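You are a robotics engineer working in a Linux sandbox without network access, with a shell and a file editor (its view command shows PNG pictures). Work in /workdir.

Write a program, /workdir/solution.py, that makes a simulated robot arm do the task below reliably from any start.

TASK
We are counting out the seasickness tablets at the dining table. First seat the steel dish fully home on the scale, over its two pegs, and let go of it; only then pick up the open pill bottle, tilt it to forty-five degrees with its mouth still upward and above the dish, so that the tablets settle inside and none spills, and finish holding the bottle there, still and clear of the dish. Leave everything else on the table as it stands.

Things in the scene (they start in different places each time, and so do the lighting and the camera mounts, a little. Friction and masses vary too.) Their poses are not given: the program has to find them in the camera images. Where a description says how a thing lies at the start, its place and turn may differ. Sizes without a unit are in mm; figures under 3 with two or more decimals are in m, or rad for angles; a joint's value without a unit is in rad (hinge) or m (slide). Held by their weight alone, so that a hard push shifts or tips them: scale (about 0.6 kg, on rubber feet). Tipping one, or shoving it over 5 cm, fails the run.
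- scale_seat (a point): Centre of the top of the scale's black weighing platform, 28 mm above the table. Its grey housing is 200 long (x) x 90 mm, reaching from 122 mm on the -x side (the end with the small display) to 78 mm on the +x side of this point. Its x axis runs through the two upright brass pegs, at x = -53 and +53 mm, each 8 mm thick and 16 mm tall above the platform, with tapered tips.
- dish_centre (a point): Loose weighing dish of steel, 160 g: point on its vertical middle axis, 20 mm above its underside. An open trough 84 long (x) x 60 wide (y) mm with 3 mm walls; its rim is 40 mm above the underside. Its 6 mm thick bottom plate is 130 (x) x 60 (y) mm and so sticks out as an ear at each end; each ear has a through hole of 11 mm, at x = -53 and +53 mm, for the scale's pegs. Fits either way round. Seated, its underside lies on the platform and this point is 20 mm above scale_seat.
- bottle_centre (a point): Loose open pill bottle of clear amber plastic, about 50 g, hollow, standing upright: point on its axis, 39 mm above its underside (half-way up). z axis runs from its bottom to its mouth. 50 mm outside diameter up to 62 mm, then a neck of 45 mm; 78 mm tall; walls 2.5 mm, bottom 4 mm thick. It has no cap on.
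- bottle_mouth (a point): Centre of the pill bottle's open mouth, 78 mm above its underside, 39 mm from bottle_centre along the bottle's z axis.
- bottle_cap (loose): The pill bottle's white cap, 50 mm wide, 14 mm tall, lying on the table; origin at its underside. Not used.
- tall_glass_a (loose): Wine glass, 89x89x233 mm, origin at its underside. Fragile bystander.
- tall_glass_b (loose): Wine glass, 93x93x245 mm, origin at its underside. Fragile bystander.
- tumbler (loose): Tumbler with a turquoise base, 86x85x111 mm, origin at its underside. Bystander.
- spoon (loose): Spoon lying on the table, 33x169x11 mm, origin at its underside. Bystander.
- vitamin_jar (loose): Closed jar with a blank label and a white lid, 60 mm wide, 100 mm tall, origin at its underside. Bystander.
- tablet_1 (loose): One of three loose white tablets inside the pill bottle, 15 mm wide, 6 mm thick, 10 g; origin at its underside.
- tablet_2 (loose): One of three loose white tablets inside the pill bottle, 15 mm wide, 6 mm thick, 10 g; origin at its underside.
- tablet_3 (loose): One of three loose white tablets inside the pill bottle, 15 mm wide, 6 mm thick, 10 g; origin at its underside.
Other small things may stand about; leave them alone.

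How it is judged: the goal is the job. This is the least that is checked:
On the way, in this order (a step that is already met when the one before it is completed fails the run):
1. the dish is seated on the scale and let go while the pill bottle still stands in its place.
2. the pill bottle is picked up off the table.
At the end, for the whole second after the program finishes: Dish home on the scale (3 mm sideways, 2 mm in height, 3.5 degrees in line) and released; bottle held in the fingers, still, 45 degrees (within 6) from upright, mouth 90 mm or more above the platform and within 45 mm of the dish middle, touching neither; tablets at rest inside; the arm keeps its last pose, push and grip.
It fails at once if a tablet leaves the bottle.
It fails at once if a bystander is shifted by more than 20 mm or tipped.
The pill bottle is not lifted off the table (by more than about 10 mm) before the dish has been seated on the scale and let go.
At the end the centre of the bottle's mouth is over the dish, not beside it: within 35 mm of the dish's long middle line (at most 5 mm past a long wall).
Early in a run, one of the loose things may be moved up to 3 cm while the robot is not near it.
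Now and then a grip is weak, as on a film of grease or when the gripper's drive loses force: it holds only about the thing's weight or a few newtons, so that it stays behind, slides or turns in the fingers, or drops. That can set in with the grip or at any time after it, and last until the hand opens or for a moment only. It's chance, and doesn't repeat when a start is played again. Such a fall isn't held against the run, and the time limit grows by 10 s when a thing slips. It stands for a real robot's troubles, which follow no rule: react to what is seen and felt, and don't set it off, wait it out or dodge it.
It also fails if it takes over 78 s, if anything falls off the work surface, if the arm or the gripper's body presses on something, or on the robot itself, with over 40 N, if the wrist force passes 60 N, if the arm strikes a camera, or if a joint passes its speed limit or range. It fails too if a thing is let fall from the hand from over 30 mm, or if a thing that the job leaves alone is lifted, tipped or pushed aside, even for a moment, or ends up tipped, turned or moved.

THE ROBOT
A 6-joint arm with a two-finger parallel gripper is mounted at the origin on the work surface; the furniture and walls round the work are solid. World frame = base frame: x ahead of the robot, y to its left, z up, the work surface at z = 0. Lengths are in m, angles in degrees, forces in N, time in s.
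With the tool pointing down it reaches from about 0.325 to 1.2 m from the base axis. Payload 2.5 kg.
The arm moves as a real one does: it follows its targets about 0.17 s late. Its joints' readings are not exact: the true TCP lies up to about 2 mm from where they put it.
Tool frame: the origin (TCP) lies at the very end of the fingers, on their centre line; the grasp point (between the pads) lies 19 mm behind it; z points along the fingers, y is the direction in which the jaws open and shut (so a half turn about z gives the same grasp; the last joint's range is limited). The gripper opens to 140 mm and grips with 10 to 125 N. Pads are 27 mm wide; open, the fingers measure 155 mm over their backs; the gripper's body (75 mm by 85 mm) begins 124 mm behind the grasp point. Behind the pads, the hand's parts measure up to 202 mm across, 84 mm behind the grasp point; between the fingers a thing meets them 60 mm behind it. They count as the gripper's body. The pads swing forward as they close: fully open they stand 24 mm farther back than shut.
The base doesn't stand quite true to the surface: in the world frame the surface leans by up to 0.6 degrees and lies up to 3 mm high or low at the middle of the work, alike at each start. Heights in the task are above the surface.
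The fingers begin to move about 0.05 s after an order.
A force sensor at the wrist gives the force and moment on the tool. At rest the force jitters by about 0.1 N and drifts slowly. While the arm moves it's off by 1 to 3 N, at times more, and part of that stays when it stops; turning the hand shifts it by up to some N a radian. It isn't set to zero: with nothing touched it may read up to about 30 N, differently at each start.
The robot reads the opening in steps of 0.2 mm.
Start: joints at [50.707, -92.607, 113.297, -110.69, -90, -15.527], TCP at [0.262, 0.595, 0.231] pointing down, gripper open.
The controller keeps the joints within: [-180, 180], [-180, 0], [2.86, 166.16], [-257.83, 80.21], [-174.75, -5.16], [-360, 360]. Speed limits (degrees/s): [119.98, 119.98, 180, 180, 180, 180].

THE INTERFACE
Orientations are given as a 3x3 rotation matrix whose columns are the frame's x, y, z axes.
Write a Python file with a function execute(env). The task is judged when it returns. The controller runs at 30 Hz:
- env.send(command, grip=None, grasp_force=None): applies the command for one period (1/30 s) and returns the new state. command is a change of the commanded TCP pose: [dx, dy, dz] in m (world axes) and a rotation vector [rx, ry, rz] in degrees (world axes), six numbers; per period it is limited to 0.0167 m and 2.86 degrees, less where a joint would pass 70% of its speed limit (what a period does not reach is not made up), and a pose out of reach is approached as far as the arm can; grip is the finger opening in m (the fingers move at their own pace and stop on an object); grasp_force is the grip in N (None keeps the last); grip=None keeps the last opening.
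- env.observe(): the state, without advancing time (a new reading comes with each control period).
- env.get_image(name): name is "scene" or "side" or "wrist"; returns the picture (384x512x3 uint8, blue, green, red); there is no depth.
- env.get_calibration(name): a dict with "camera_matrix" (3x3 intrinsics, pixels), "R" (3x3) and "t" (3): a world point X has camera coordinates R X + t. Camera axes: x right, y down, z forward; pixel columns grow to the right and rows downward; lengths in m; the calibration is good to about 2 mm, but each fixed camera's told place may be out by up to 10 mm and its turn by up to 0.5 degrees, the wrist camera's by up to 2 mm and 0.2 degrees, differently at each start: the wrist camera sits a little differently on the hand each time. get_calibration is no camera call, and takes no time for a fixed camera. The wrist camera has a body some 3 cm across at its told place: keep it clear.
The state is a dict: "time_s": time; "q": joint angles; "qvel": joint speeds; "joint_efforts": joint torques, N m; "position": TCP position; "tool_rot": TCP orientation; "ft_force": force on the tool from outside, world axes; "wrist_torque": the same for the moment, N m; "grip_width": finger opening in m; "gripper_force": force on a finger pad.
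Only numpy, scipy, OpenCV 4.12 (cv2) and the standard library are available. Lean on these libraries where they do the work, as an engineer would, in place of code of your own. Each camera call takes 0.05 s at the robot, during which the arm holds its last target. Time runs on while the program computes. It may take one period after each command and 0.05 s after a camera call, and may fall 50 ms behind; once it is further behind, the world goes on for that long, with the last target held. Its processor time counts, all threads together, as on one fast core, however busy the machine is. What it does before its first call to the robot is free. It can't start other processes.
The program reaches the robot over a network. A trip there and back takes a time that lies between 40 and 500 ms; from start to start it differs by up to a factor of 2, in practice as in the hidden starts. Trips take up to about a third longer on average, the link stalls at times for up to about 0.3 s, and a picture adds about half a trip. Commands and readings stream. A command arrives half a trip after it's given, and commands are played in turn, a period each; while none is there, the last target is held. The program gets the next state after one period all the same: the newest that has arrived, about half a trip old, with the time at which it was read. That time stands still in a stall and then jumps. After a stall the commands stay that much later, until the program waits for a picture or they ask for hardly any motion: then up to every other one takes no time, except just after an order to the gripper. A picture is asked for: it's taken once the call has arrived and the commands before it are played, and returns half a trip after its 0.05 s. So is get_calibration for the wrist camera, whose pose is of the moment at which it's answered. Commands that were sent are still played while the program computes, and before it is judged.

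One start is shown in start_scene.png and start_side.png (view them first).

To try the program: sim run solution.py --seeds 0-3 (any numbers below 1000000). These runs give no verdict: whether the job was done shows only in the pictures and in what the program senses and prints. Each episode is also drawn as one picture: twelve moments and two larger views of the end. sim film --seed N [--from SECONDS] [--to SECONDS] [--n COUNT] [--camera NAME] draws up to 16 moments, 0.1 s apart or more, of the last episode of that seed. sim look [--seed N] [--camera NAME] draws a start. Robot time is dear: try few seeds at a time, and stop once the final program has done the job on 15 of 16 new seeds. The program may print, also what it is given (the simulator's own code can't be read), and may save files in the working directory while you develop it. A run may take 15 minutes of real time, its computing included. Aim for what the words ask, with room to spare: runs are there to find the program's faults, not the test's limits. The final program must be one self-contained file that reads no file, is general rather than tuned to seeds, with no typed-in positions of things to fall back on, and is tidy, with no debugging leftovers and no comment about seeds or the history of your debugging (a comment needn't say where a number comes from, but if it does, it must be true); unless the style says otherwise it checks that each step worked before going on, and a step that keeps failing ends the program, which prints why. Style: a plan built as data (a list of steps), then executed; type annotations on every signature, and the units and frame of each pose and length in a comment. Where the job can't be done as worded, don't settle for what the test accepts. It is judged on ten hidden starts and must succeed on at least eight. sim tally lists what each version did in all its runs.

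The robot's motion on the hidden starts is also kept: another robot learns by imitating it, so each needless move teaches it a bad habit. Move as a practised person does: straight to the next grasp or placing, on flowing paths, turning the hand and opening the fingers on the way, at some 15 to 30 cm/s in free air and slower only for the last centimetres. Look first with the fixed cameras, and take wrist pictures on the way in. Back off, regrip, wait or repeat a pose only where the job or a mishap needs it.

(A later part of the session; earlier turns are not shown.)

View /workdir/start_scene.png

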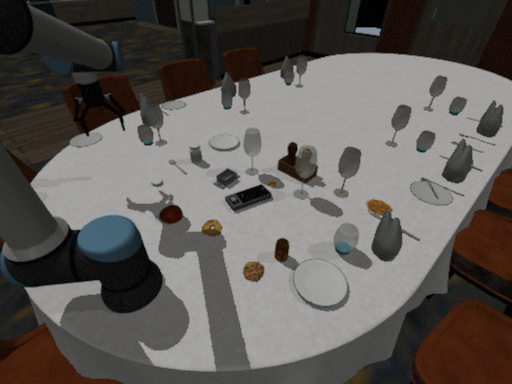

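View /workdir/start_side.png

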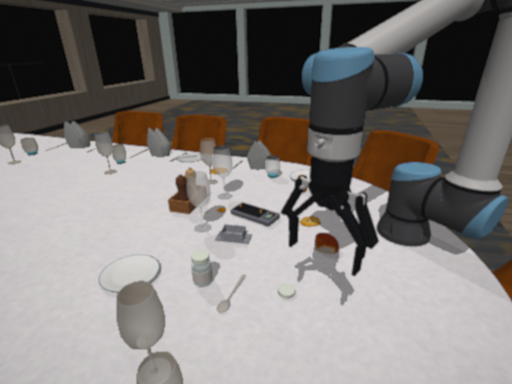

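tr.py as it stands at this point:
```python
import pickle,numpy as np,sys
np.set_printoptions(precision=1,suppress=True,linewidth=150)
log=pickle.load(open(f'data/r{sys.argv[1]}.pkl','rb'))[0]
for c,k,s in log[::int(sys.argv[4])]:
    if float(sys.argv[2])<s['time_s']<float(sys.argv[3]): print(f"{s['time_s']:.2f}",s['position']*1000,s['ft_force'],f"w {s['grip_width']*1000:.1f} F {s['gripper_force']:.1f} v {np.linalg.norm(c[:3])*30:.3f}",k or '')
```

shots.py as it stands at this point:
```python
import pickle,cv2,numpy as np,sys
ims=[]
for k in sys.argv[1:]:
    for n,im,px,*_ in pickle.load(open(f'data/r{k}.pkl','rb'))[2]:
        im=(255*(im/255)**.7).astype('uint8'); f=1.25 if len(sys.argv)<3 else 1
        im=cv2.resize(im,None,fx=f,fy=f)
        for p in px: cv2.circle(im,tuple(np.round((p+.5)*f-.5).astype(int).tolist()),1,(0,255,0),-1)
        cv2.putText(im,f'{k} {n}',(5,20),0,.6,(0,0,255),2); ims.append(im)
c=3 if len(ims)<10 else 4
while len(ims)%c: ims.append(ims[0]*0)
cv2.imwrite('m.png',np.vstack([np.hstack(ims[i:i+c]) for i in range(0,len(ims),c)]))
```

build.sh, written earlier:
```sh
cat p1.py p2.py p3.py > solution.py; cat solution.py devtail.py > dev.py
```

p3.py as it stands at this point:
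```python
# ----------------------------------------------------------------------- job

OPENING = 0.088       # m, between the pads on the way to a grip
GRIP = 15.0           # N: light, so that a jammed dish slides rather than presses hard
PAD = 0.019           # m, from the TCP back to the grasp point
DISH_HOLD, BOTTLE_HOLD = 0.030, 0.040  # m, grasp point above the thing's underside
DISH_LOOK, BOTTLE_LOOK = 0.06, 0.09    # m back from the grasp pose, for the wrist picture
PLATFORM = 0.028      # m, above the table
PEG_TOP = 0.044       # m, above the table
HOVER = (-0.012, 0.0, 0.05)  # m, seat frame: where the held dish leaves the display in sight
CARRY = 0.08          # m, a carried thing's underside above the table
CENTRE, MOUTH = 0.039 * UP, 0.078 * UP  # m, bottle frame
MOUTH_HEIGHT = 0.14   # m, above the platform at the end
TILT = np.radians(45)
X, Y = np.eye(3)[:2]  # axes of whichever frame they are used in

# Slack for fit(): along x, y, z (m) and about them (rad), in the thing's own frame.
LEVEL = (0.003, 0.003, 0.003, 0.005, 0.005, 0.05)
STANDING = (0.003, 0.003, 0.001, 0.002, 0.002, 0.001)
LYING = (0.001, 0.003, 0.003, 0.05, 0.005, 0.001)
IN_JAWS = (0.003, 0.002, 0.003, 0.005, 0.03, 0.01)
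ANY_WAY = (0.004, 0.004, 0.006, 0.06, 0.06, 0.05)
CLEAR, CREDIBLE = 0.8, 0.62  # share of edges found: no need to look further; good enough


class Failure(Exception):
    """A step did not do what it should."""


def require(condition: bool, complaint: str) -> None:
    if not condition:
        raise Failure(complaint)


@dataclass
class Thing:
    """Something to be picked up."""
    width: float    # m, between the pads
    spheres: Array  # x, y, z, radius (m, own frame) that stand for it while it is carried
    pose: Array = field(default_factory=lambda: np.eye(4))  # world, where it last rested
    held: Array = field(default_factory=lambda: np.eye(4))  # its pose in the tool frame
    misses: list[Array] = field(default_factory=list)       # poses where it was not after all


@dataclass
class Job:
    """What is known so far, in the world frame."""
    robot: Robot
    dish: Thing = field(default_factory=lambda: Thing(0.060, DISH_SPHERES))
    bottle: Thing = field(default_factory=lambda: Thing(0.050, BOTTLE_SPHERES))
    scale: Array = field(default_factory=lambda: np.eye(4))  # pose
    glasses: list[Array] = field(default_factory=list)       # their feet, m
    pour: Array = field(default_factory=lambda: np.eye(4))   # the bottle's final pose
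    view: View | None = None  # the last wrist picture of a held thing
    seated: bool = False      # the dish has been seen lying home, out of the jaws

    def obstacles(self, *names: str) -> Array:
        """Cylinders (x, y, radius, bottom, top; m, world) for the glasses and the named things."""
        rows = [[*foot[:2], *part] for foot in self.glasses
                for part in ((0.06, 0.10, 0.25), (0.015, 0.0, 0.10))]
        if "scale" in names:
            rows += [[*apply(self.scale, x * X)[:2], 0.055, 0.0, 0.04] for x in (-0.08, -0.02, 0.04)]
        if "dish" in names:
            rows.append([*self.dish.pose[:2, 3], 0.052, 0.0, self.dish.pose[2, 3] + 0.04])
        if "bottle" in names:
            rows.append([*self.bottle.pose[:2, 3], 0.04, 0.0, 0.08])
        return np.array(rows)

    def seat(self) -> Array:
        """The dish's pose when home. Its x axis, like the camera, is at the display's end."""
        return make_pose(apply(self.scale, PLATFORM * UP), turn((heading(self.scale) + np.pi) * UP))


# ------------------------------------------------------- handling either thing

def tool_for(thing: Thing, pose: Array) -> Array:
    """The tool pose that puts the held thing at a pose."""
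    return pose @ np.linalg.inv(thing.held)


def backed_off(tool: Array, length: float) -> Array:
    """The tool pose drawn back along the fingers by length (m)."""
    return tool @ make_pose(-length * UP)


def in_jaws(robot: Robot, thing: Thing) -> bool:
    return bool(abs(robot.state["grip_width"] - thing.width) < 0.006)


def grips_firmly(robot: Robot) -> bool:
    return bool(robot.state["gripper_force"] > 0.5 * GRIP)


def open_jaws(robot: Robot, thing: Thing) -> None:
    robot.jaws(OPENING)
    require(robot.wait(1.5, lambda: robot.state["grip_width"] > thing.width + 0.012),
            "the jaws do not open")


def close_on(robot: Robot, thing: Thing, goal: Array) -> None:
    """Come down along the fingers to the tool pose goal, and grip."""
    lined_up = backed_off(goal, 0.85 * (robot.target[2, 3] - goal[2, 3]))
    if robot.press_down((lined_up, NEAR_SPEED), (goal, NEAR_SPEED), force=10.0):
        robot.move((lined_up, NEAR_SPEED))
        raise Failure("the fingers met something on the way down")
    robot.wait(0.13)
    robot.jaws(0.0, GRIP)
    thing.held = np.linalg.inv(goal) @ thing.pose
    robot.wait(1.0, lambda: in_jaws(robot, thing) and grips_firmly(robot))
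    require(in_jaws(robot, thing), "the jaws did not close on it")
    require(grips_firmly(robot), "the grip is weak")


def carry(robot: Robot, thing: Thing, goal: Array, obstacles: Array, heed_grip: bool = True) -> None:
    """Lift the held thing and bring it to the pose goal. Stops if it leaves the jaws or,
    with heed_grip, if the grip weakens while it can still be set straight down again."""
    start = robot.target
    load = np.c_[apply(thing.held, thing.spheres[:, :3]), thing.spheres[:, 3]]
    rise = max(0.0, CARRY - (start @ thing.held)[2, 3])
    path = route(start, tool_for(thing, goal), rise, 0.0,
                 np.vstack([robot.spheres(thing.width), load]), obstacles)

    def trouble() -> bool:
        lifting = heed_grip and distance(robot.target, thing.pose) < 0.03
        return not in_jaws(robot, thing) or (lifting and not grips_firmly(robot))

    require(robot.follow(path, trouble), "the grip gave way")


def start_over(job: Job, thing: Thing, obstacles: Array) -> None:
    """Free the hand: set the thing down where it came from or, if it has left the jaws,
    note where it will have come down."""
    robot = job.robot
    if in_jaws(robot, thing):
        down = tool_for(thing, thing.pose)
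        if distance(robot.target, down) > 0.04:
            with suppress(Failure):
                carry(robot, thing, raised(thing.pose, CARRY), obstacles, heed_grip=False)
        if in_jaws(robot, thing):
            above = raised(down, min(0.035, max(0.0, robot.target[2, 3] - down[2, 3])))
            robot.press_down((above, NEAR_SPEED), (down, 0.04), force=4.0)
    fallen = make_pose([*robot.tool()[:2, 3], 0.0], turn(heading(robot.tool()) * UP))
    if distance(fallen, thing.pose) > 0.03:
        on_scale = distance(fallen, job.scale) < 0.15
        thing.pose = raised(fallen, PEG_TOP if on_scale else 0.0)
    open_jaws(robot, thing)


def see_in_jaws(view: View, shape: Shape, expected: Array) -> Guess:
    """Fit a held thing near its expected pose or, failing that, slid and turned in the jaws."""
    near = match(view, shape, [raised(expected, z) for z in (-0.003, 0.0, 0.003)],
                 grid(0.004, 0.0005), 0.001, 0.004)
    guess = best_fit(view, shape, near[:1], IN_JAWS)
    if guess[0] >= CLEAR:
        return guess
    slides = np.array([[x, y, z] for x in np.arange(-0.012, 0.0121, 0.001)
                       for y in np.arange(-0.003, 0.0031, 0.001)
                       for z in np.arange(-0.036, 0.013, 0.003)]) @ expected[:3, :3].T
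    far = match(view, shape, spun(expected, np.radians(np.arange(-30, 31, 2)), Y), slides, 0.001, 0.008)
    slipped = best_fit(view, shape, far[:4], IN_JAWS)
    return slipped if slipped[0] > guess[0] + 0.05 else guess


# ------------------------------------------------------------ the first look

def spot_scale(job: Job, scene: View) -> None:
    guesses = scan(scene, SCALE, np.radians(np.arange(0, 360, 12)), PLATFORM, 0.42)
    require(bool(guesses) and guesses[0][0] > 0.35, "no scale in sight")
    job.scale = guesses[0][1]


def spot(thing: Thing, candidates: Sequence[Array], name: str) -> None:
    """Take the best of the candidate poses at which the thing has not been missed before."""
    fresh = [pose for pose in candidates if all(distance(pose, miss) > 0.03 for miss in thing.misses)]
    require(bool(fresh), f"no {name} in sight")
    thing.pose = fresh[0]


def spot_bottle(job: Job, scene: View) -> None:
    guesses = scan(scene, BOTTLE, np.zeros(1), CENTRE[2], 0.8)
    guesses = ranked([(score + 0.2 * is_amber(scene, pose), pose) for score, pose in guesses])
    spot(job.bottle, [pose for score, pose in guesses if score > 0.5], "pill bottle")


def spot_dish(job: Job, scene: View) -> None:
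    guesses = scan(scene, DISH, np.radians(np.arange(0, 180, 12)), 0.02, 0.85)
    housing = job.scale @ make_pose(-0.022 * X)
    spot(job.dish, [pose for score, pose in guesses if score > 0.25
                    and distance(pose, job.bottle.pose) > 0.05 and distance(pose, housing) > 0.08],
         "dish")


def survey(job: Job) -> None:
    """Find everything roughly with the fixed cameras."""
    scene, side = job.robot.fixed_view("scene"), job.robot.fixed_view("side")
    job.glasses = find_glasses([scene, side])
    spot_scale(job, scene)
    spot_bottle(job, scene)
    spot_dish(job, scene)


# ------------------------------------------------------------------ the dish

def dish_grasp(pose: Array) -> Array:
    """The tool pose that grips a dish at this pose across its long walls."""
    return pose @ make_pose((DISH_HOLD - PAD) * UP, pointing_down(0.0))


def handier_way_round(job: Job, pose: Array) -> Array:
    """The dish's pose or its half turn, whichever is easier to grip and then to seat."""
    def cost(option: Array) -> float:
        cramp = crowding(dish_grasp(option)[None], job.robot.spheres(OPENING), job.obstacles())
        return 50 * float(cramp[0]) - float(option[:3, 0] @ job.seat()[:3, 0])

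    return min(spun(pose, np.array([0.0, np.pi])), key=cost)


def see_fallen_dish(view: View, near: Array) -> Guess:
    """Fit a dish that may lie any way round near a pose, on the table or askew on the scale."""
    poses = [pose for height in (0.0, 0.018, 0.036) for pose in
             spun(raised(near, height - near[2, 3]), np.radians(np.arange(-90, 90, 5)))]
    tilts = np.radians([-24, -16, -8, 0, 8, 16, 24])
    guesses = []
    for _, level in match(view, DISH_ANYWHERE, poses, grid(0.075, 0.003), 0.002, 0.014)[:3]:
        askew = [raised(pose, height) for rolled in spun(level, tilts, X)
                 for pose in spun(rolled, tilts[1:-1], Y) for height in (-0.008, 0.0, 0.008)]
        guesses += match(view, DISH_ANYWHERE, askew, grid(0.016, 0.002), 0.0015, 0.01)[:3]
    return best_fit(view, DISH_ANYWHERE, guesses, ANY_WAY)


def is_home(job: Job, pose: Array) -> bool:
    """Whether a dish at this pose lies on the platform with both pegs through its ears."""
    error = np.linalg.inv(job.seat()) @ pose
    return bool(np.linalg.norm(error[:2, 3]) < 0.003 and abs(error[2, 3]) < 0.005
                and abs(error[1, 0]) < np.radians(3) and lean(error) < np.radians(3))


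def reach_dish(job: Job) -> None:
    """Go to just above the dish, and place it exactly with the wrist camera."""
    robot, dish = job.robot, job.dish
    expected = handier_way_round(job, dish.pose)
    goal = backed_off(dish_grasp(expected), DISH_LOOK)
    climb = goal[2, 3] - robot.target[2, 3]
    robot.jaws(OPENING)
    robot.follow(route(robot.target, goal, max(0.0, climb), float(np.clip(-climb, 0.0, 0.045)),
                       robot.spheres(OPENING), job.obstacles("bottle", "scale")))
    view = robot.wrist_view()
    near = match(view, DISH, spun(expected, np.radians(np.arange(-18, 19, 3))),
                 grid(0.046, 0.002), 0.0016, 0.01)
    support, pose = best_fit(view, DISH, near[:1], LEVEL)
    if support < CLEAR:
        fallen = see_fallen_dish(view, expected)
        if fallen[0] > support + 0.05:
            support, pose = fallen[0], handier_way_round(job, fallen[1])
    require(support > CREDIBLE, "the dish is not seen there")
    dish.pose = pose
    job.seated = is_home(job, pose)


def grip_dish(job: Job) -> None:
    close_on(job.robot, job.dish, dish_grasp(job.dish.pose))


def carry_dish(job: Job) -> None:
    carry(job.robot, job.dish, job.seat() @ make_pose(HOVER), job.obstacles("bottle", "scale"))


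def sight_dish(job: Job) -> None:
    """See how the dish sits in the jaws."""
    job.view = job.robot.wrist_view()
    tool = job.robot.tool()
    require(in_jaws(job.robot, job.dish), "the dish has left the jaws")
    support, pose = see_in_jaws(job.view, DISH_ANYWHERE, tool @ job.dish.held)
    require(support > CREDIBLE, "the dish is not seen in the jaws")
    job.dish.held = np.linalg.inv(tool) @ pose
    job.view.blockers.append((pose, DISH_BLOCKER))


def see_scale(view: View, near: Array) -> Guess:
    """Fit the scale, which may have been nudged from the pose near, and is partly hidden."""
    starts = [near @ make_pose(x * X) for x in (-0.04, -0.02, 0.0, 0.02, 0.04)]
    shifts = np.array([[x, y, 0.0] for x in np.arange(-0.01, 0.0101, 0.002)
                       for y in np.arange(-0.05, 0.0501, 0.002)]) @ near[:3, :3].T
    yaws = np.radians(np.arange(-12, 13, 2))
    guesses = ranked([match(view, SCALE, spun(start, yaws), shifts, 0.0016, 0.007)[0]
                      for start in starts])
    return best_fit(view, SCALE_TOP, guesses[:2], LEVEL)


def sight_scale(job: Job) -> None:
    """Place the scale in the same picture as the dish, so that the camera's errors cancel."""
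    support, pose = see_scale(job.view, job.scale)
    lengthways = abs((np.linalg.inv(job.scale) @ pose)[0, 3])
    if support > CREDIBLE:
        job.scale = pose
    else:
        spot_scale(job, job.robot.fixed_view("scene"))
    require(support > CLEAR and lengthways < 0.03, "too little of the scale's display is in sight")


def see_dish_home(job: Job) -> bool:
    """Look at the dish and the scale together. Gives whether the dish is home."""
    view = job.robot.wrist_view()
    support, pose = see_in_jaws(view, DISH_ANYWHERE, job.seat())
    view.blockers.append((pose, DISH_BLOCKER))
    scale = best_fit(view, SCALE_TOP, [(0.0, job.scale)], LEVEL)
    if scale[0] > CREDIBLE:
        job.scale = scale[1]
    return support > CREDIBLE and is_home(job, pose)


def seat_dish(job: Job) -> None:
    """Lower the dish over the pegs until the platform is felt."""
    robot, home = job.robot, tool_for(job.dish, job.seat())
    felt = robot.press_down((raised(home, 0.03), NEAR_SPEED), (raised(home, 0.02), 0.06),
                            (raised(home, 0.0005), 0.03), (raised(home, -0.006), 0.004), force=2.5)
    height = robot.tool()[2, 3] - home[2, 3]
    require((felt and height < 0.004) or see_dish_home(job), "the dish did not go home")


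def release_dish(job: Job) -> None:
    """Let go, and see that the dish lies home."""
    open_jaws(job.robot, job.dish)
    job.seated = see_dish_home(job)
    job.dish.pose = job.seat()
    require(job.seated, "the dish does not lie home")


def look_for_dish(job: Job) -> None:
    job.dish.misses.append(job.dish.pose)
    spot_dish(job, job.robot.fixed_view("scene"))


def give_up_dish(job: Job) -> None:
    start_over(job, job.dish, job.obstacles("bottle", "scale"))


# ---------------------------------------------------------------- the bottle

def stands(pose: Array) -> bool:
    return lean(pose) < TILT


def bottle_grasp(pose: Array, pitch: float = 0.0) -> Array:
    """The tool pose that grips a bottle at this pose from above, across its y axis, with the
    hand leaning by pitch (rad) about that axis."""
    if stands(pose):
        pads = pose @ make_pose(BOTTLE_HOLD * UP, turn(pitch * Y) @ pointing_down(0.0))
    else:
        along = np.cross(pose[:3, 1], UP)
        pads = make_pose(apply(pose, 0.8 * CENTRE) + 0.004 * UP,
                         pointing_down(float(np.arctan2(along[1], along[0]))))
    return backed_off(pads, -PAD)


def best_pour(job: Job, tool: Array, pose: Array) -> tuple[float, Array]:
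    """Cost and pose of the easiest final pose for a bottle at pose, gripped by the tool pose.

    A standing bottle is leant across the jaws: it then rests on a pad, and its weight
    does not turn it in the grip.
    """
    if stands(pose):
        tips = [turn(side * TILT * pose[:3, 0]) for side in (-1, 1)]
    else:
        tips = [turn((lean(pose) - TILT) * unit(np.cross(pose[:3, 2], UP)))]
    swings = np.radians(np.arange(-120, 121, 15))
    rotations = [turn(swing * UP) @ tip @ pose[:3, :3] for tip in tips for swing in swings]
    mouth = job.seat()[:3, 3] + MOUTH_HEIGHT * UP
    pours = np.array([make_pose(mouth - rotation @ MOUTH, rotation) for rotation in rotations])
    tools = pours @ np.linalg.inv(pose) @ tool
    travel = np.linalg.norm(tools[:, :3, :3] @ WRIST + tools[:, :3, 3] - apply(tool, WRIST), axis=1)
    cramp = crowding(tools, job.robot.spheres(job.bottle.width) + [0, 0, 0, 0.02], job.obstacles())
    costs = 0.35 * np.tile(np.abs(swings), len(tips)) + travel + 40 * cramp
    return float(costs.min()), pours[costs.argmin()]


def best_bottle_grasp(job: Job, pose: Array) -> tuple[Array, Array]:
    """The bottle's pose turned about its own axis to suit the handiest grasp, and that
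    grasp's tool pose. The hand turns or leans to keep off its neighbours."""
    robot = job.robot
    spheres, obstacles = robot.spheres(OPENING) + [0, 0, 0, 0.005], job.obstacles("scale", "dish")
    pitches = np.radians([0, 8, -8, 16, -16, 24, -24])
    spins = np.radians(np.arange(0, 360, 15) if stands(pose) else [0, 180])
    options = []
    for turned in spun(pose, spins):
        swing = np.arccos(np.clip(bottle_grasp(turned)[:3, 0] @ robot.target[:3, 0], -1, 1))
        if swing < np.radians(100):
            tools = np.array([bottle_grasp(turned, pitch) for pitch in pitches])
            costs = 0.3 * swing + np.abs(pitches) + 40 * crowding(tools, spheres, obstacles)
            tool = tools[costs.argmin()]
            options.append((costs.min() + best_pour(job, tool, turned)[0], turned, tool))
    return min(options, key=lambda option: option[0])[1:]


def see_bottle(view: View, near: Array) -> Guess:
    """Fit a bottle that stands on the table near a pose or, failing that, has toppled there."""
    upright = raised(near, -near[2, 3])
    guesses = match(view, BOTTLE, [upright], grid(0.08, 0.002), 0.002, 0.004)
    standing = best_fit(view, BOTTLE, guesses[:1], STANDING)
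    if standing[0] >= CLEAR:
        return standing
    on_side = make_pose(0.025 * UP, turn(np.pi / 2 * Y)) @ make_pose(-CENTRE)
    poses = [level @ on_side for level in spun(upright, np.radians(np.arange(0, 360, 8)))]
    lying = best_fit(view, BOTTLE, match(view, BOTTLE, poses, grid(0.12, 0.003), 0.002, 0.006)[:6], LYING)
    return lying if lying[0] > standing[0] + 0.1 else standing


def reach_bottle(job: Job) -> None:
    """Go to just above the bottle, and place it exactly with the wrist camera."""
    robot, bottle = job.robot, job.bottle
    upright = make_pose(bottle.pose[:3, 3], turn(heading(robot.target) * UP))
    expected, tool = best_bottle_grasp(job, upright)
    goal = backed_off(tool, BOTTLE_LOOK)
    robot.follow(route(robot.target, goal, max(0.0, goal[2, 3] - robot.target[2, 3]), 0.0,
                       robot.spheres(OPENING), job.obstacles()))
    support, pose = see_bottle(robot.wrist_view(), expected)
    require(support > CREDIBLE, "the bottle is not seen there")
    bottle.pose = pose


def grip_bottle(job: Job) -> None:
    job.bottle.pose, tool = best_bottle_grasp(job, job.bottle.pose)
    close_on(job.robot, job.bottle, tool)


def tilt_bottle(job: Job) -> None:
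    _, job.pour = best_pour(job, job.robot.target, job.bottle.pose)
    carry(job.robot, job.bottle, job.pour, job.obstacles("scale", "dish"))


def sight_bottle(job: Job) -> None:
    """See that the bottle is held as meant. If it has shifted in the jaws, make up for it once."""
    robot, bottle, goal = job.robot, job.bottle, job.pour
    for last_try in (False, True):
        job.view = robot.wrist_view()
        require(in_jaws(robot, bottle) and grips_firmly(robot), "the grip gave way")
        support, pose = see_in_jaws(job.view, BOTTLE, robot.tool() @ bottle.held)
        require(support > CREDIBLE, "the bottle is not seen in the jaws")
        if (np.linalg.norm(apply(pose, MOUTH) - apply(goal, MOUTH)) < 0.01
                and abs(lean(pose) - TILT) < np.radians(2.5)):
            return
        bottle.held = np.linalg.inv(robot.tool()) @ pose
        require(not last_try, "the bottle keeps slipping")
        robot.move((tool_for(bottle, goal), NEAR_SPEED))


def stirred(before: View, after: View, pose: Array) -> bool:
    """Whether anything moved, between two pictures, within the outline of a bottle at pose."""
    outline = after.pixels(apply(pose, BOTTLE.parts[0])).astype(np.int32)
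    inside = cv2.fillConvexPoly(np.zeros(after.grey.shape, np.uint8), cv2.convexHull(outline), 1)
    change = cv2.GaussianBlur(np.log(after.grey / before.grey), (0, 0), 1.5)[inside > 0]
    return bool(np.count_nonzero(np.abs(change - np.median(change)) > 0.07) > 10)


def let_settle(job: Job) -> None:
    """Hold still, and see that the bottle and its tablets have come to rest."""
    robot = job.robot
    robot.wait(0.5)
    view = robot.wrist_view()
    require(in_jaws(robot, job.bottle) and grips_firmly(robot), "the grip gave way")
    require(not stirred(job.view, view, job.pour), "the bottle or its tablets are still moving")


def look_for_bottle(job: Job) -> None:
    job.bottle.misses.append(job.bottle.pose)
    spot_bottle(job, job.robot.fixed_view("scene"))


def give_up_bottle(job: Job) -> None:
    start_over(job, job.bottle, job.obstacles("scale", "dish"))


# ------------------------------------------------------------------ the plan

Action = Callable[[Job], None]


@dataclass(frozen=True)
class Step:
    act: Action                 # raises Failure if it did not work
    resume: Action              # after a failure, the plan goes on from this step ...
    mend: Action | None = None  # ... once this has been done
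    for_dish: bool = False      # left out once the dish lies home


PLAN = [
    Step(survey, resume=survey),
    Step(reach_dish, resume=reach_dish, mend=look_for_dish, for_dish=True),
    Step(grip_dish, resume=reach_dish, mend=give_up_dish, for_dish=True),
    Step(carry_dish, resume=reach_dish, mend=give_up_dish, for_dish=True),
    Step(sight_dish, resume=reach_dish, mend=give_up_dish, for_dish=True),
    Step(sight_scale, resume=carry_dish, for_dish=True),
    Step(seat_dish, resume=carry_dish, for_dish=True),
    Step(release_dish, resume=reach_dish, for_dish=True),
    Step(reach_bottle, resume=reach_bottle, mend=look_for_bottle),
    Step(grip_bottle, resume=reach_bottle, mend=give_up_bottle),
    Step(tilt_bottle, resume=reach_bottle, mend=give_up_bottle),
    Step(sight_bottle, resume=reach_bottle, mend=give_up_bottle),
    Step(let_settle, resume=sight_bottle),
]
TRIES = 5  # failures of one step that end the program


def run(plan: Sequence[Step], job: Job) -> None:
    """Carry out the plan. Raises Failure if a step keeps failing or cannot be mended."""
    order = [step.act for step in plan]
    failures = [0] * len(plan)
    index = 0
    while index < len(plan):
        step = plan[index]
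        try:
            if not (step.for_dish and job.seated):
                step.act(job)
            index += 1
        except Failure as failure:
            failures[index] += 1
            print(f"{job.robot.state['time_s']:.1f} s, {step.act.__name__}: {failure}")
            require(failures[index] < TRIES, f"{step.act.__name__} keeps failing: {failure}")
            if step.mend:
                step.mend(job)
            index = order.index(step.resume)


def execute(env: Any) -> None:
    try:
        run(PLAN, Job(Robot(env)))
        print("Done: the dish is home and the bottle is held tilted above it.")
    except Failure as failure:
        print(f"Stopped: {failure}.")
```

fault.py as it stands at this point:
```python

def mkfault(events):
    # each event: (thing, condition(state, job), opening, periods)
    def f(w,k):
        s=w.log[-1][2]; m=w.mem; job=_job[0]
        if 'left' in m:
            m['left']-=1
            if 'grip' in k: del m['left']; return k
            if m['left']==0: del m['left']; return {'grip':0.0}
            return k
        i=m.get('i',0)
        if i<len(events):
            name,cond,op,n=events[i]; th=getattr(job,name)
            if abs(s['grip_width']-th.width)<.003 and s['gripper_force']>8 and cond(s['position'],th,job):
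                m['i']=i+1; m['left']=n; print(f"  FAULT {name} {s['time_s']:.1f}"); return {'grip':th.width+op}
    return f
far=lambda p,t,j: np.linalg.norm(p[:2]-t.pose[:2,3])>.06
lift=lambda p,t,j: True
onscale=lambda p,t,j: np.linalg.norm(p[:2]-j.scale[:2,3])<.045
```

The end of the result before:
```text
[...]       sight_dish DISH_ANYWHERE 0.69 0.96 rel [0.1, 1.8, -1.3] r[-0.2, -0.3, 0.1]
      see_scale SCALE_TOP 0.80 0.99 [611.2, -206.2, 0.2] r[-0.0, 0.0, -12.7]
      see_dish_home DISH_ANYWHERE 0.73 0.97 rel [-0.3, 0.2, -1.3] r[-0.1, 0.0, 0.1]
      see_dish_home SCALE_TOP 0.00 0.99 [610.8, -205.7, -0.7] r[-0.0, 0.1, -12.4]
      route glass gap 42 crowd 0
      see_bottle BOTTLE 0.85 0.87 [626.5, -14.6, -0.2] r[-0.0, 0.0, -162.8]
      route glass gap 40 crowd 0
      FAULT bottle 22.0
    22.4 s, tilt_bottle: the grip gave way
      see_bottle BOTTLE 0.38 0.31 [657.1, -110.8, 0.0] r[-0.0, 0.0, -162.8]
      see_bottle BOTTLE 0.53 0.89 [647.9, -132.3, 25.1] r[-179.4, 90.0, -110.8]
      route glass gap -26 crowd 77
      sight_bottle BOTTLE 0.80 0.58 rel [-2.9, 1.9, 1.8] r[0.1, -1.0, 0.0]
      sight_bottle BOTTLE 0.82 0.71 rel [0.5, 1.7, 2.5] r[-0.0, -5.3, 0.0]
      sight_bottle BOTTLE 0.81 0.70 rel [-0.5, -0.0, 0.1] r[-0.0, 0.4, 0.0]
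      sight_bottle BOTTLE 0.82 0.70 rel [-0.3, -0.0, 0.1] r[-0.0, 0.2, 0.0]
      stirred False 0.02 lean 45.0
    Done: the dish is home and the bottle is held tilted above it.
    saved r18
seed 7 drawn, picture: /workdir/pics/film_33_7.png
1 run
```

```bash
cd /workdir; python3 tr.py 17 17.5 23 5; python3 tr.py 18 21 30 6; python3 shots.py 18; sim film --seed 7 --from 21.5 --to 31 --n 16 --camera side
```

View /workdir/m.png

```text
17.57 [ 575.9 -113.5  100.5] [-0.4 15.4  5.8] w 87.9 F 0.0 v 0.272 
17.73 [588.2 -83.6 106.9] [-0.6 15.4  5.4] w 87.9 F 0.0 v 0.278 
17.90 [604.7 -43.2 108. ] [-1.7 15.9  5.3] w 87.9 F 0.0 v 0.278 
18.06 [621.1  -2.7 108.1] [-0.3 15.5  6. ] w 87.9 F 0.0 v 0.274 
18.23 [638.2  39.8 108.1] [-0.2 18.4  4.1] w 87.9 F 0.0 v 0.173 
18.40 [647.9  64.  108.3] [-0.5 17.6  4.7] w 87.9 F 0.0 v 0.026 
18.57 [658.5  90.3 108.2] [-0.2 16.5  4.1] w 87.9 F 0.0 v 0.000 
18.73 [662.8 101.5 108.2] [-0.6 16.6  5. ] w 87.9 F 0.0 v 0.000 
18.90 [663.7 103.6 108.2] [-0.5 16.4  5.2] w 87.9 F 0.0 v 0.000 
19.25 [663.9 103.9 108.3] [-0.6 16.4  4.9] w 87.9 F 0.0 v 0.034 
19.42 [664.2 103.9 106.8] [-0.6 16.9  5.4] w 87.9 F 0.0 v 0.122 
19.58 [666.4 104.2  96. ] [-0.9 16.2  5.5] w 87.9 F 0.0 v 0.130 
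19.74 [670.2 106.1  78.1] [-1.3 16.5  5.3] w 87.9 F 0.0 v 0.130 
19.91 [674.9 109.2  57.6] [-1.  16.9  4.9] w 87.9 F 0.0 v 0.109 
20.08 [679.8 112.6  36.6] [-1.3 16.4  4.6] w 87.9 F 0.0 v 0.016 
20.25 [682.3 114.6  24.6] [-0.6 16.8  4.4] w 87.9 F 0.0 v 0.000 
20.42 [683.1 115.   21.8] [-0.3 16.1  4.6] w 84.0 F 0.0 v 0.000 
20.57 [683.3 115.1  21.5] [-3.8 15.6 19.2] w 46.3 F 17.0 v 0.000 
20.75 [683.5 115.1  21.7] [-1.  16.2  7.7] w 46.3 F 15.9 v 0.027 
20.92 [683.1 115.1  22.7] [-0.1 16.5  3.3] w 46.3 F 15.6 v 0.102 
21.08 [683.  115.1  31.5] [ 0.  16.6  2.8] w 46.3 F 15.6 v 0.130 
21.25 [683.2 115.1  49.4] [ 0.7 17.2  3.2] w 46.3 F 15.6 v 0.129 
21.42 [683.3 114.8  70.5] [-0.4 16.2  3.8] w 46.3 F 15.6 v 0.137 
21.51 [682.8 113.2  81.8] [-0.2 16.1  3.3] w 46.3 F 15.6 v 0.253 
21.51 [682.8 113.2  81.8] [-0.2 16.1  3.3] w 46.3 F 15.6 v 0.278 
21.92 [674.5  89.3 102.7] [ 0.7 17.9  3.3] w 45.8 F 17.2 v 0.278 
22.08 [665.3  61.1 106.3] [ 0.9 16.5  3.7] w 45.8 F 17.2 v 0.278 
22.25 [651.5  20.1 110.2] [ 0.2 17.3  3.9] w 45.8 F 17.2 v 0.278 
22.42 [636.8 -23.4 114.2] [-1.5 17.3  4.8] w 45.8 F 17.2 v 0.223 
22.58 [622.2 -67.1 118.4] [-1.5 18.   5.6] w 45.8 F 17.2 v 0.063 
22.75 [ 607.7 -110.3  122.5] [-1.7 17.4  3. ] w 45.8 F 17.2 v 0.000 
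22.91 [ 595.9 -142.6  125.6] [-1.6 16.   3.6] w 45.8 F 17.2 v 0.000 
21.14 [626.2 -14.6  24.3] [ 1.2 -7.1 -0.9] w 47.2 F 14.9 v 0.122 
21.34 [626.3 -14.6  40.9] [ 0.8 -6.4 -0.5] w 47.2 F 14.9 v 0.130 
21.55 [626.6 -14.8  66.7] [ 0.7 -7.  -0.9] w 47.2 F 14.9 v 0.127 
21.74 [626.7 -21.2  89.4] [ 1.4 -7.4 -0.5] w 47.2 F 14.9 v 0.253 
21.94 [626.3 -54.3 103.1] [-0.5 -6.2 -0.8] w 47.2 F 14.9 v 0.278 
22.14 [ 625.8 -106.   109.9] [ 0.2 -6.9 -0.2] w 47.2 F 15.0 v 0.278 
22.34 [ 625.6 -161.1  116.3] [ 0.8 -6.8  0.8] w 54.0 F 0.0 v 0.231 
22.54 [ 624.8 -211.8  122.1] [ 0.6 -8.3  0.3] w 19.0 F 0.0 v 0.000 
22.74 [ 623.1 -228.8  124.7] [ 0.8 -7.   0.2] w 68.7 F 0.0 v 0.000 
22.95 [ 623.  -230.7  125.4] [ 0.5 -6.9  0.3] w 87.9 F 0.0 v 0.041 
23.14 [ 622.9 -230.9  129. ] [ 0.5 -6.8 -0.2] w 87.9 F 0.0 v 0.094 
23.35 [ 623.1 -229.1  143.2] [ 0.4 -7.  -0.3] w 87.9 F 0.0 v 0.072 
23.55 [ 624.5 -220.2  151.8] [ 0.1 -6.2  1.5] w 87.9 F 0.0 v 0.079 
23.74 [ 625.4 -206.6  153. ] [ 1.  -6.4  0.8] w 87.9 F 0.0 v 0.071 
23.95 [ 625.6 -190.8  153.5] [ 1.  -7.6  0.5] w 87.9 F 0.0 v 0.019 
24.15 [ 625.7 -182.   154.6] [ 1.  -8.1  1. ] w 87.9 F 0.0 v 0.000 
24.34 [ 625.6 -179.8  154.9] [ 0.8 -7.5  1. ] w 87.9 F 0.0 v 0.000 
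25.19 [ 625.6 -179.4  155. ] [ 0.7 -7.3  0.7] w 87.9 F 0.0 v 0.006 
25.39 [ 625.9 -178.7  154.8] [ 0.9 -8.   1.1] w 87.9 F 0.0 v 0.095 
25.59 [ 630.2 -169.2  152.1] [ 0.9 -8.1  1.4] w 87.9 F 0.0 v 0.110 
25.79 [ 638.1 -151.3  147. ] [ 0.3 -6.6  1.3] w 87.9 F 0.0 v 0.110 
25.99 [ 646.4 -132.3  141.6] [ 0.7 -7.1  0.2] w 87.9 F 0.0 v 0.103 
26.19 [ 654.5 -114.3  135.4] [ 0.2 -8.3  0.8] w 87.9 F 0.0 v 0.121 
26.39 [ 658.7 -104.9  119.2] [ 0.4 -7.3  1.8] w 87.9 F 0.0 v 0.130 
26.59 [ 659.3 -103.5   94.6] [ 0.5 -7.9  1.9] w 87.9 F 0.0 v 0.130 
26.79 [ 659.3 -103.3   68.7] [-0.2 -7.2  0.6] w 87.9 F 0.0 v 0.130 
26.99 [ 659.3 -103.3   42.8] [ 0.6 -8.2  0.2] w 87.9 F 0.0 v 0.094 
27.19 [ 659.1 -103.2   19.7] [ 0.4 -8.6 -0.6] w 87.9 F 0.0 v 0.001 
27.40 [ 659.  -103.2   11. ] [ 0.8 -8.2  0.7] w 87.9 F 0.0 v 0.000 
27.59 [ 659.2 -103.2   10.2] [ 0.6 -8.1  0.8] w 51.1 F 0.0 v 0.000 
27.79 [ 659.3 -103.3   10.3] [ 0.5 -8.1  2.5] w 48.3 F 17.3 v 0.027 
27.99 [ 659.  -103.1   12.1] [ 0.6 -8.2 -0.6] w 48.3 F 17.1 v 0.114 
28.19 [ 658.9 -103.1   21.2] [ 0.  -7.9 -1. ] w 48.3 F 17.1 v 0.140 
28.39 [ 658.3 -103.7   43.5] [ 1.4 -6.8  0.1] w 48.3 F 17.1 v 0.237 
28.59 [ 646.4 -111.5   71.7] [ 1.2 -3.7 -1.4] w 48.3 F 17.1 v 0.229 
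28.79 [ 620.5 -134.5  100.2] [ 1.2 -7.   0.8] w 48.3 F 17.1 v 0.209 
28.99 [ 603.2 -167.8  118. ] [-1.1 -9.8  0.7] w 48.3 F 17.1 v 0.122 
29.20 [ 600.8 -206.   123.1] [-0.3 -8.6 -1.3] w 48.3 F 17.1 v 0.004 
29.39 [ 602.1 -223.5  123.3] [ 1.1 -9.4 -0.5] w 48.3 F 17.1 v 0.000 
29.59 [ 602.5 -226.4  123.4] [ 0.6 -8.1 -0.6] w 48.3 F 17.1 v 0.000 
picture: /workdir/pics/part_2_7.png
```

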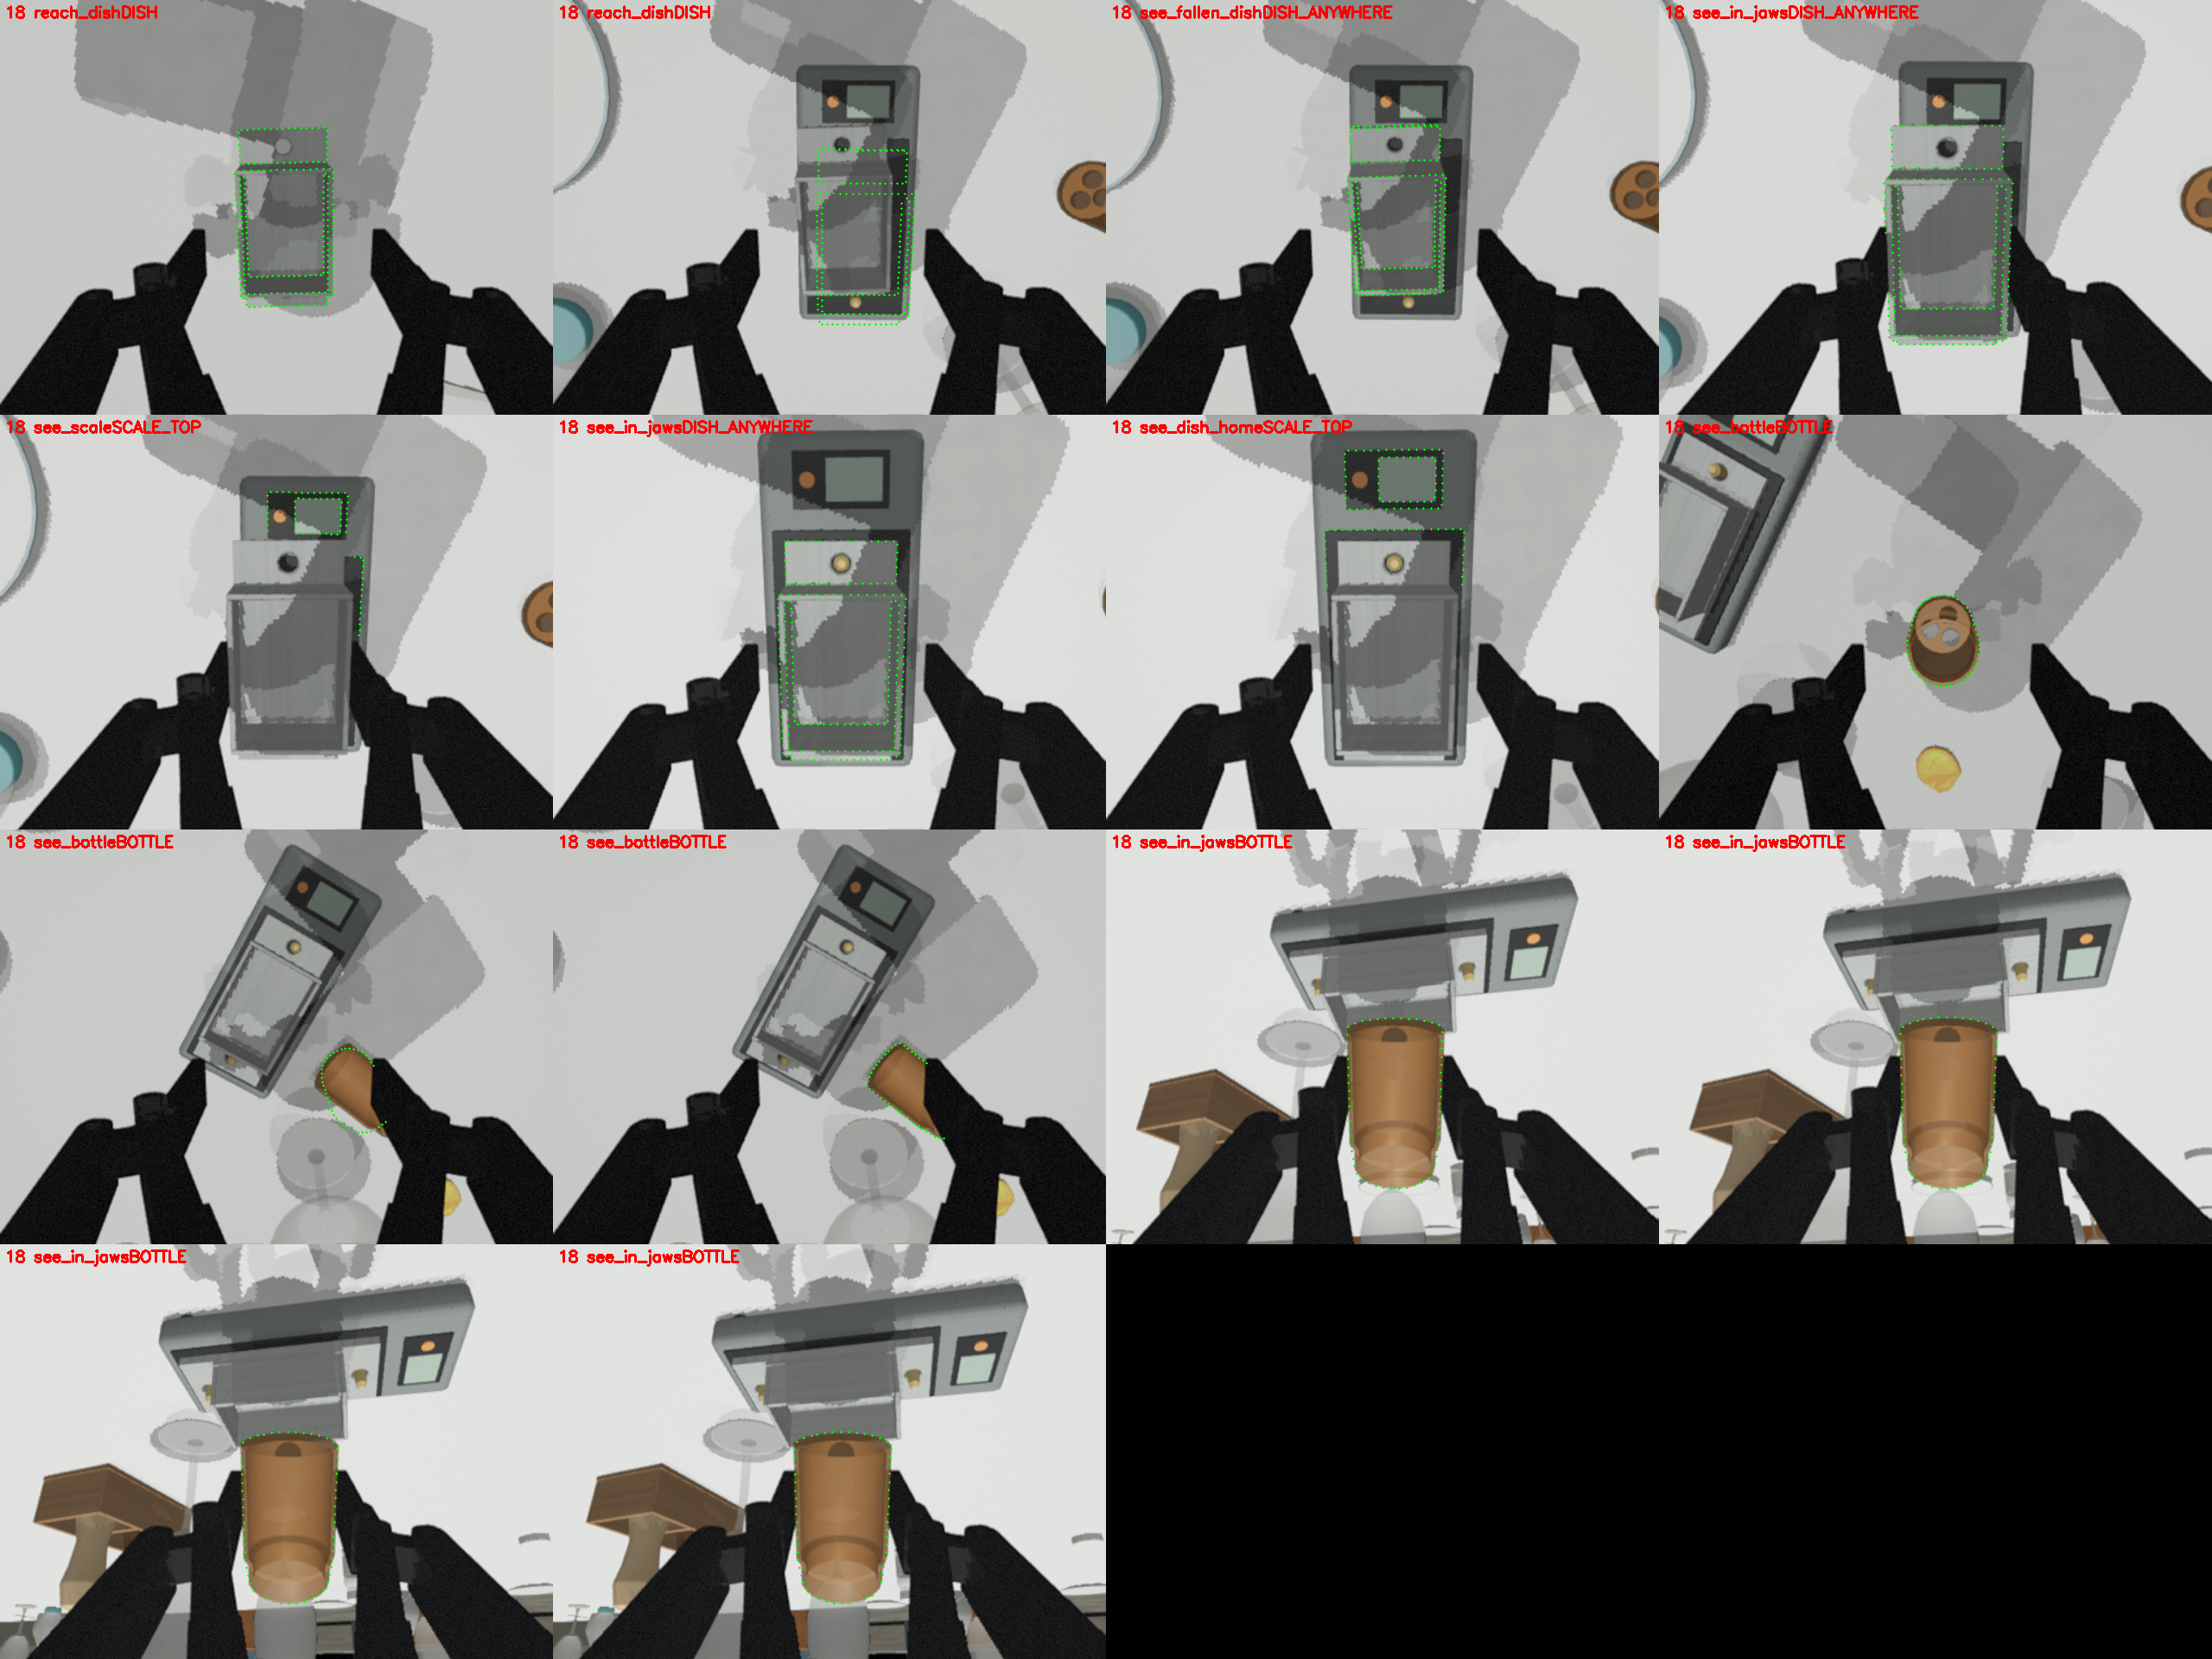

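```bash
cd /workdir; python3 - <<'E'
s=open('p3.py').read()
def rep(a,b):
    global s
    assert s.count(a)==1,(s.count(a),a)
    s=s.replace(a,b)
def between(a,b,new):
    global s
    i=s.index(a); j=s.index(b); s=s[:i]+new+s[j:]
rep("width: float    # m, between the pads","width: float    # m, the jaw opening that is read while it is held")
rep("Thing(0.060, DISH","Thing(0.059, DISH"); rep("Thing(0.050, BOTTLE","Thing(0.047, BOTTLE")
rep("thing.width + 0.012","thing.width + 0.014")
rep('''    fallen = make_pose([*robot.tool()[:2, 3], 0.0], turn(heading(robot.tool()) * UP))
    if distance(fallen, thing.pose) > 0.03:
''','''    # A loss is felt late: look back along the way, by most of what the arm trails its target.
    here = robot.tool()[:2, 3]
    fallen = make_pose([*(here - 0.6 * (robot.target[:2, 3] - here)), 0.0],
                       turn(heading(robot.tool()) * UP))
    if distance(fallen, thing.pose) > 0.03:
''')
between("def bottle_grasp","def best_pour",'''def bottle_grasp(pose: Array, pitch: float = 0.0) -> Array:
    """The tool pose that grips a standing or lying bottle at this pose from above, across
    its y axis, with the hand leaning by pitch (rad) about that axis."""
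    along = np.cross(pose[:3, 1], UP)
    rotation = pointing_down(float(np.arctan2(along[1], along[0]))) @ turn(pitch * Y)
    pads = apply(pose, BOTTLE_HOLD * UP) if stands(pose) else apply(pose, 0.8 * CENTRE) + 0.005 * UP
    return backed_off(make_pose(pads, rotation), -PAD)


def winding(tools: Array) -> Array:
    """A cost for tool poses with the camera turned away from the base, as the last joint
    then nears the end of its range."""
    return 5 * (np.sum(unit(tools[:, :2, 0]) * unit(tools[:, :2, 3]), axis=1) - 0.25).clip(0)


''')
rep("+ travel + 40 * cramp\n","+ travel + 40 * cramp + winding(tools)\n")
rep('''        if swing < np.radians(100):
            tools = np.array([bottle_grasp(turned, pitch) for pitch in pitches])
            costs = 0.3 * swing + np.abs(pitches) + 40 * crowding(tools, spheres, obstacles)
            tool = tools[costs.argmin()]
            options.append((costs.min() + best_pour(job, tool, turned)[0], turned, tool))
    return min(options, key=lambda option: option[0])[1:]
''','''        tools = np.array([bottle_grasp(turned, pitch) for pitch in pitches])
        costs = 0.3 * swing + np.abs(pitches) + 40 * crowding(tools, spheres, obstacles) + winding(tools)
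        options.append((costs.min(), turned, tools[costs.argmin()]))
    shortlist = sorted(options, key=lambda option: option[0])[:9]
    return min(shortlist, key=lambda option: option[0] + best_pour(job, option[2], option[1])[0])[1:]
''')
rep('''def see_bottle(view: View, near: Array) -> Guess:
    """Fit a bottle that stands on the table near a pose or, failing that, has toppled there."""
    upright = raised(near, -near[2, 3])
''','''def see_bottle(view: View, upright: Array) -> Guess:
    """Fit a bottle that stands near the pose upright or, failing that, has toppled there."""
''')
between("def reach_bottle","def grip_bottle",'''def reach_bottle(job: Job) -> None:
    """Go to just above the bottle, and place it exactly with the wrist camera.
    One that turns out to have toppled is looked at again from right above it."""
    robot, bottle = job.robot, job.bottle
    if stands(bottle.pose):
        bottle.pose = make_pose(bottle.pose[:3, 3], turn(heading(robot.target) * UP))
    for _ in range(2):
        expected, tool = best_bottle_grasp(job, bottle.pose)
        goal = backed_off(tool, BOTTLE_LOOK)
        robot.follow(route(robot.target, goal, max(0.0, goal[2, 3] - robot.target[2, 3]), 0.0,
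                           robot.spheres(OPENING), job.obstacles()))
        upright = make_pose([*apply(expected, CENTRE)[:2], 0.0], turn(heading(goal) * UP))
        support, pose = see_bottle(robot.wrist_view(), upright)
        require(support > CREDIBLE, "the bottle is not seen there")
        bottle.pose = pose
        if stands(pose):
            return


''')
open('p3.py','w').write(s)
E
sh build.sh; sed -i 's/th.width)<.003/th.width)<.004/' fault.py
cat >> fault.py <<'E'
atend=lambda p,t,j: np.linalg.norm(p[:2]-j.scale[:2,3])<.06
E
mk(){ cat dev.py fault.py > f$1.py; echo "FAULT=mkfault($2)" >> f$1.py; }
mk A "[('dish',lift,.003,28),('bottle',lift,.005,28)]"; mk B "[('dish',far,.001,1),('bottle',atend,.002,2)]"
sim run fA.py --seeds 14-14; sim run fB.py --seeds 15-15
```

```text
seed 14: ran (26.78 s, 1.3 s of it while the program computed)
  peaks (forces smoothed over 0.04 s; joint_speed as a share of its limit): {'wrist_N': 32.32, 'joint_speed': 0.5}
  printed:
      reach_dish DISH 0.53 0.97 [460.0, -125.2, -1.8] r[0.0, 0.0, -162.5]
      FAULT dish 6.2
    6.4 s, carry_dish: the grip gave way
      reach_dish DISH 0.53 0.98 [460.3, -126.4, -1.6] r[0.0, 0.0, -162.5]
      sight_dish DISH_ANYWHERE 0.64 0.99 rel [0.0, 1.0, -0.8] r[0.0, 0.1, -0.1]
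      see_scale SCALE_TOP 0.67 0.99 [534.8, 241.7, 0.2] r[0.0, 0.1, 16.8]
      see_dish_home DISH_ANYWHERE 0.63 0.93 rel [-0.9, 0.3, -1.8] r[-0.1, -0.2, 0.0]
      see_dish_home SCALE_TOP 0.00 0.96 [534.4, 241.1, -0.5] r[0.0, 0.1, 16.7]
      see_bottle BOTTLE 0.83 1.00 [565.1, 12.8, -0.1] r[-0.0, 0.0, -163.2]
      FAULT bottle 18.5
    18.6 s, tilt_bottle: the grip gave way
      see_bottle BOTTLE 0.82 1.00 [565.4, 11.8, -0.2] r[0.0, 0.0, -163.2]
      sight_bottle BOTTLE 0.78 0.97 rel [0.1, 1.1, 0.5] r[-0.1, 1.1, 0.0]
      stirred False 0.008 lean 45.0
    Done: the dish is home and the bottle is held tilted above it.
    saved r19
seed 14 drawn, picture: /workdir/pics/film_34_14.png
1 run
seed 15: ran (19.2 s, 0.98 s of it while the program computed)
  peaks (forces smoothed over 0.04 s; joint_speed as a share of its limit): {'wrist_N': 9.2, 'joint_speed': 0.39}
  printed:
      route glass gap 47 crowd 0
      reach_dish DISH 0.43 0.87 [589.1, -123.9, -0.3] r[-0.0, 0.0, -179.0]
      route glass gap 42 crowd 0
      FAULT dish 7.7
      sight_dish DISH_ANYWHERE 0.72 0.99 rel [0.1, 3.3, -4.8] r[-0.0, 0.2, -0.0]
      see_scale SCALE_TOP 0.78 0.99 [453.8, 55.8, 0.8] r[0.0, 0.0, -20.7]
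      see_dish_home DISH_ANYWHERE 0.78 0.99 rel [-0.6, -0.0, -1.5] r[-0.1, 0.1, 0.0]
      see_dish_home SCALE_TOP 0.00 1.00 [453.3, 55.6, -0.3] r[0.0, 0.1, -20.9]
      see_bottle BOTTLE 0.79 1.00 [468.4, 196.0, -0.2] r[-0.0, 0.0, 144.4]
      FAULT bottle 16.3
      sight_bottle BOTTLE 0.77 0.95 rel [0.2, 3.3, 1.3] r[-0.1, 1.1, 0.0]
      stirred False 0.014 lean 45.0
    Done: the dish is home and the bottle is held tilted above it.
    saved r20
seed 15 drawn, picture: /workdir/pics/film_35_15.png
1 run
```

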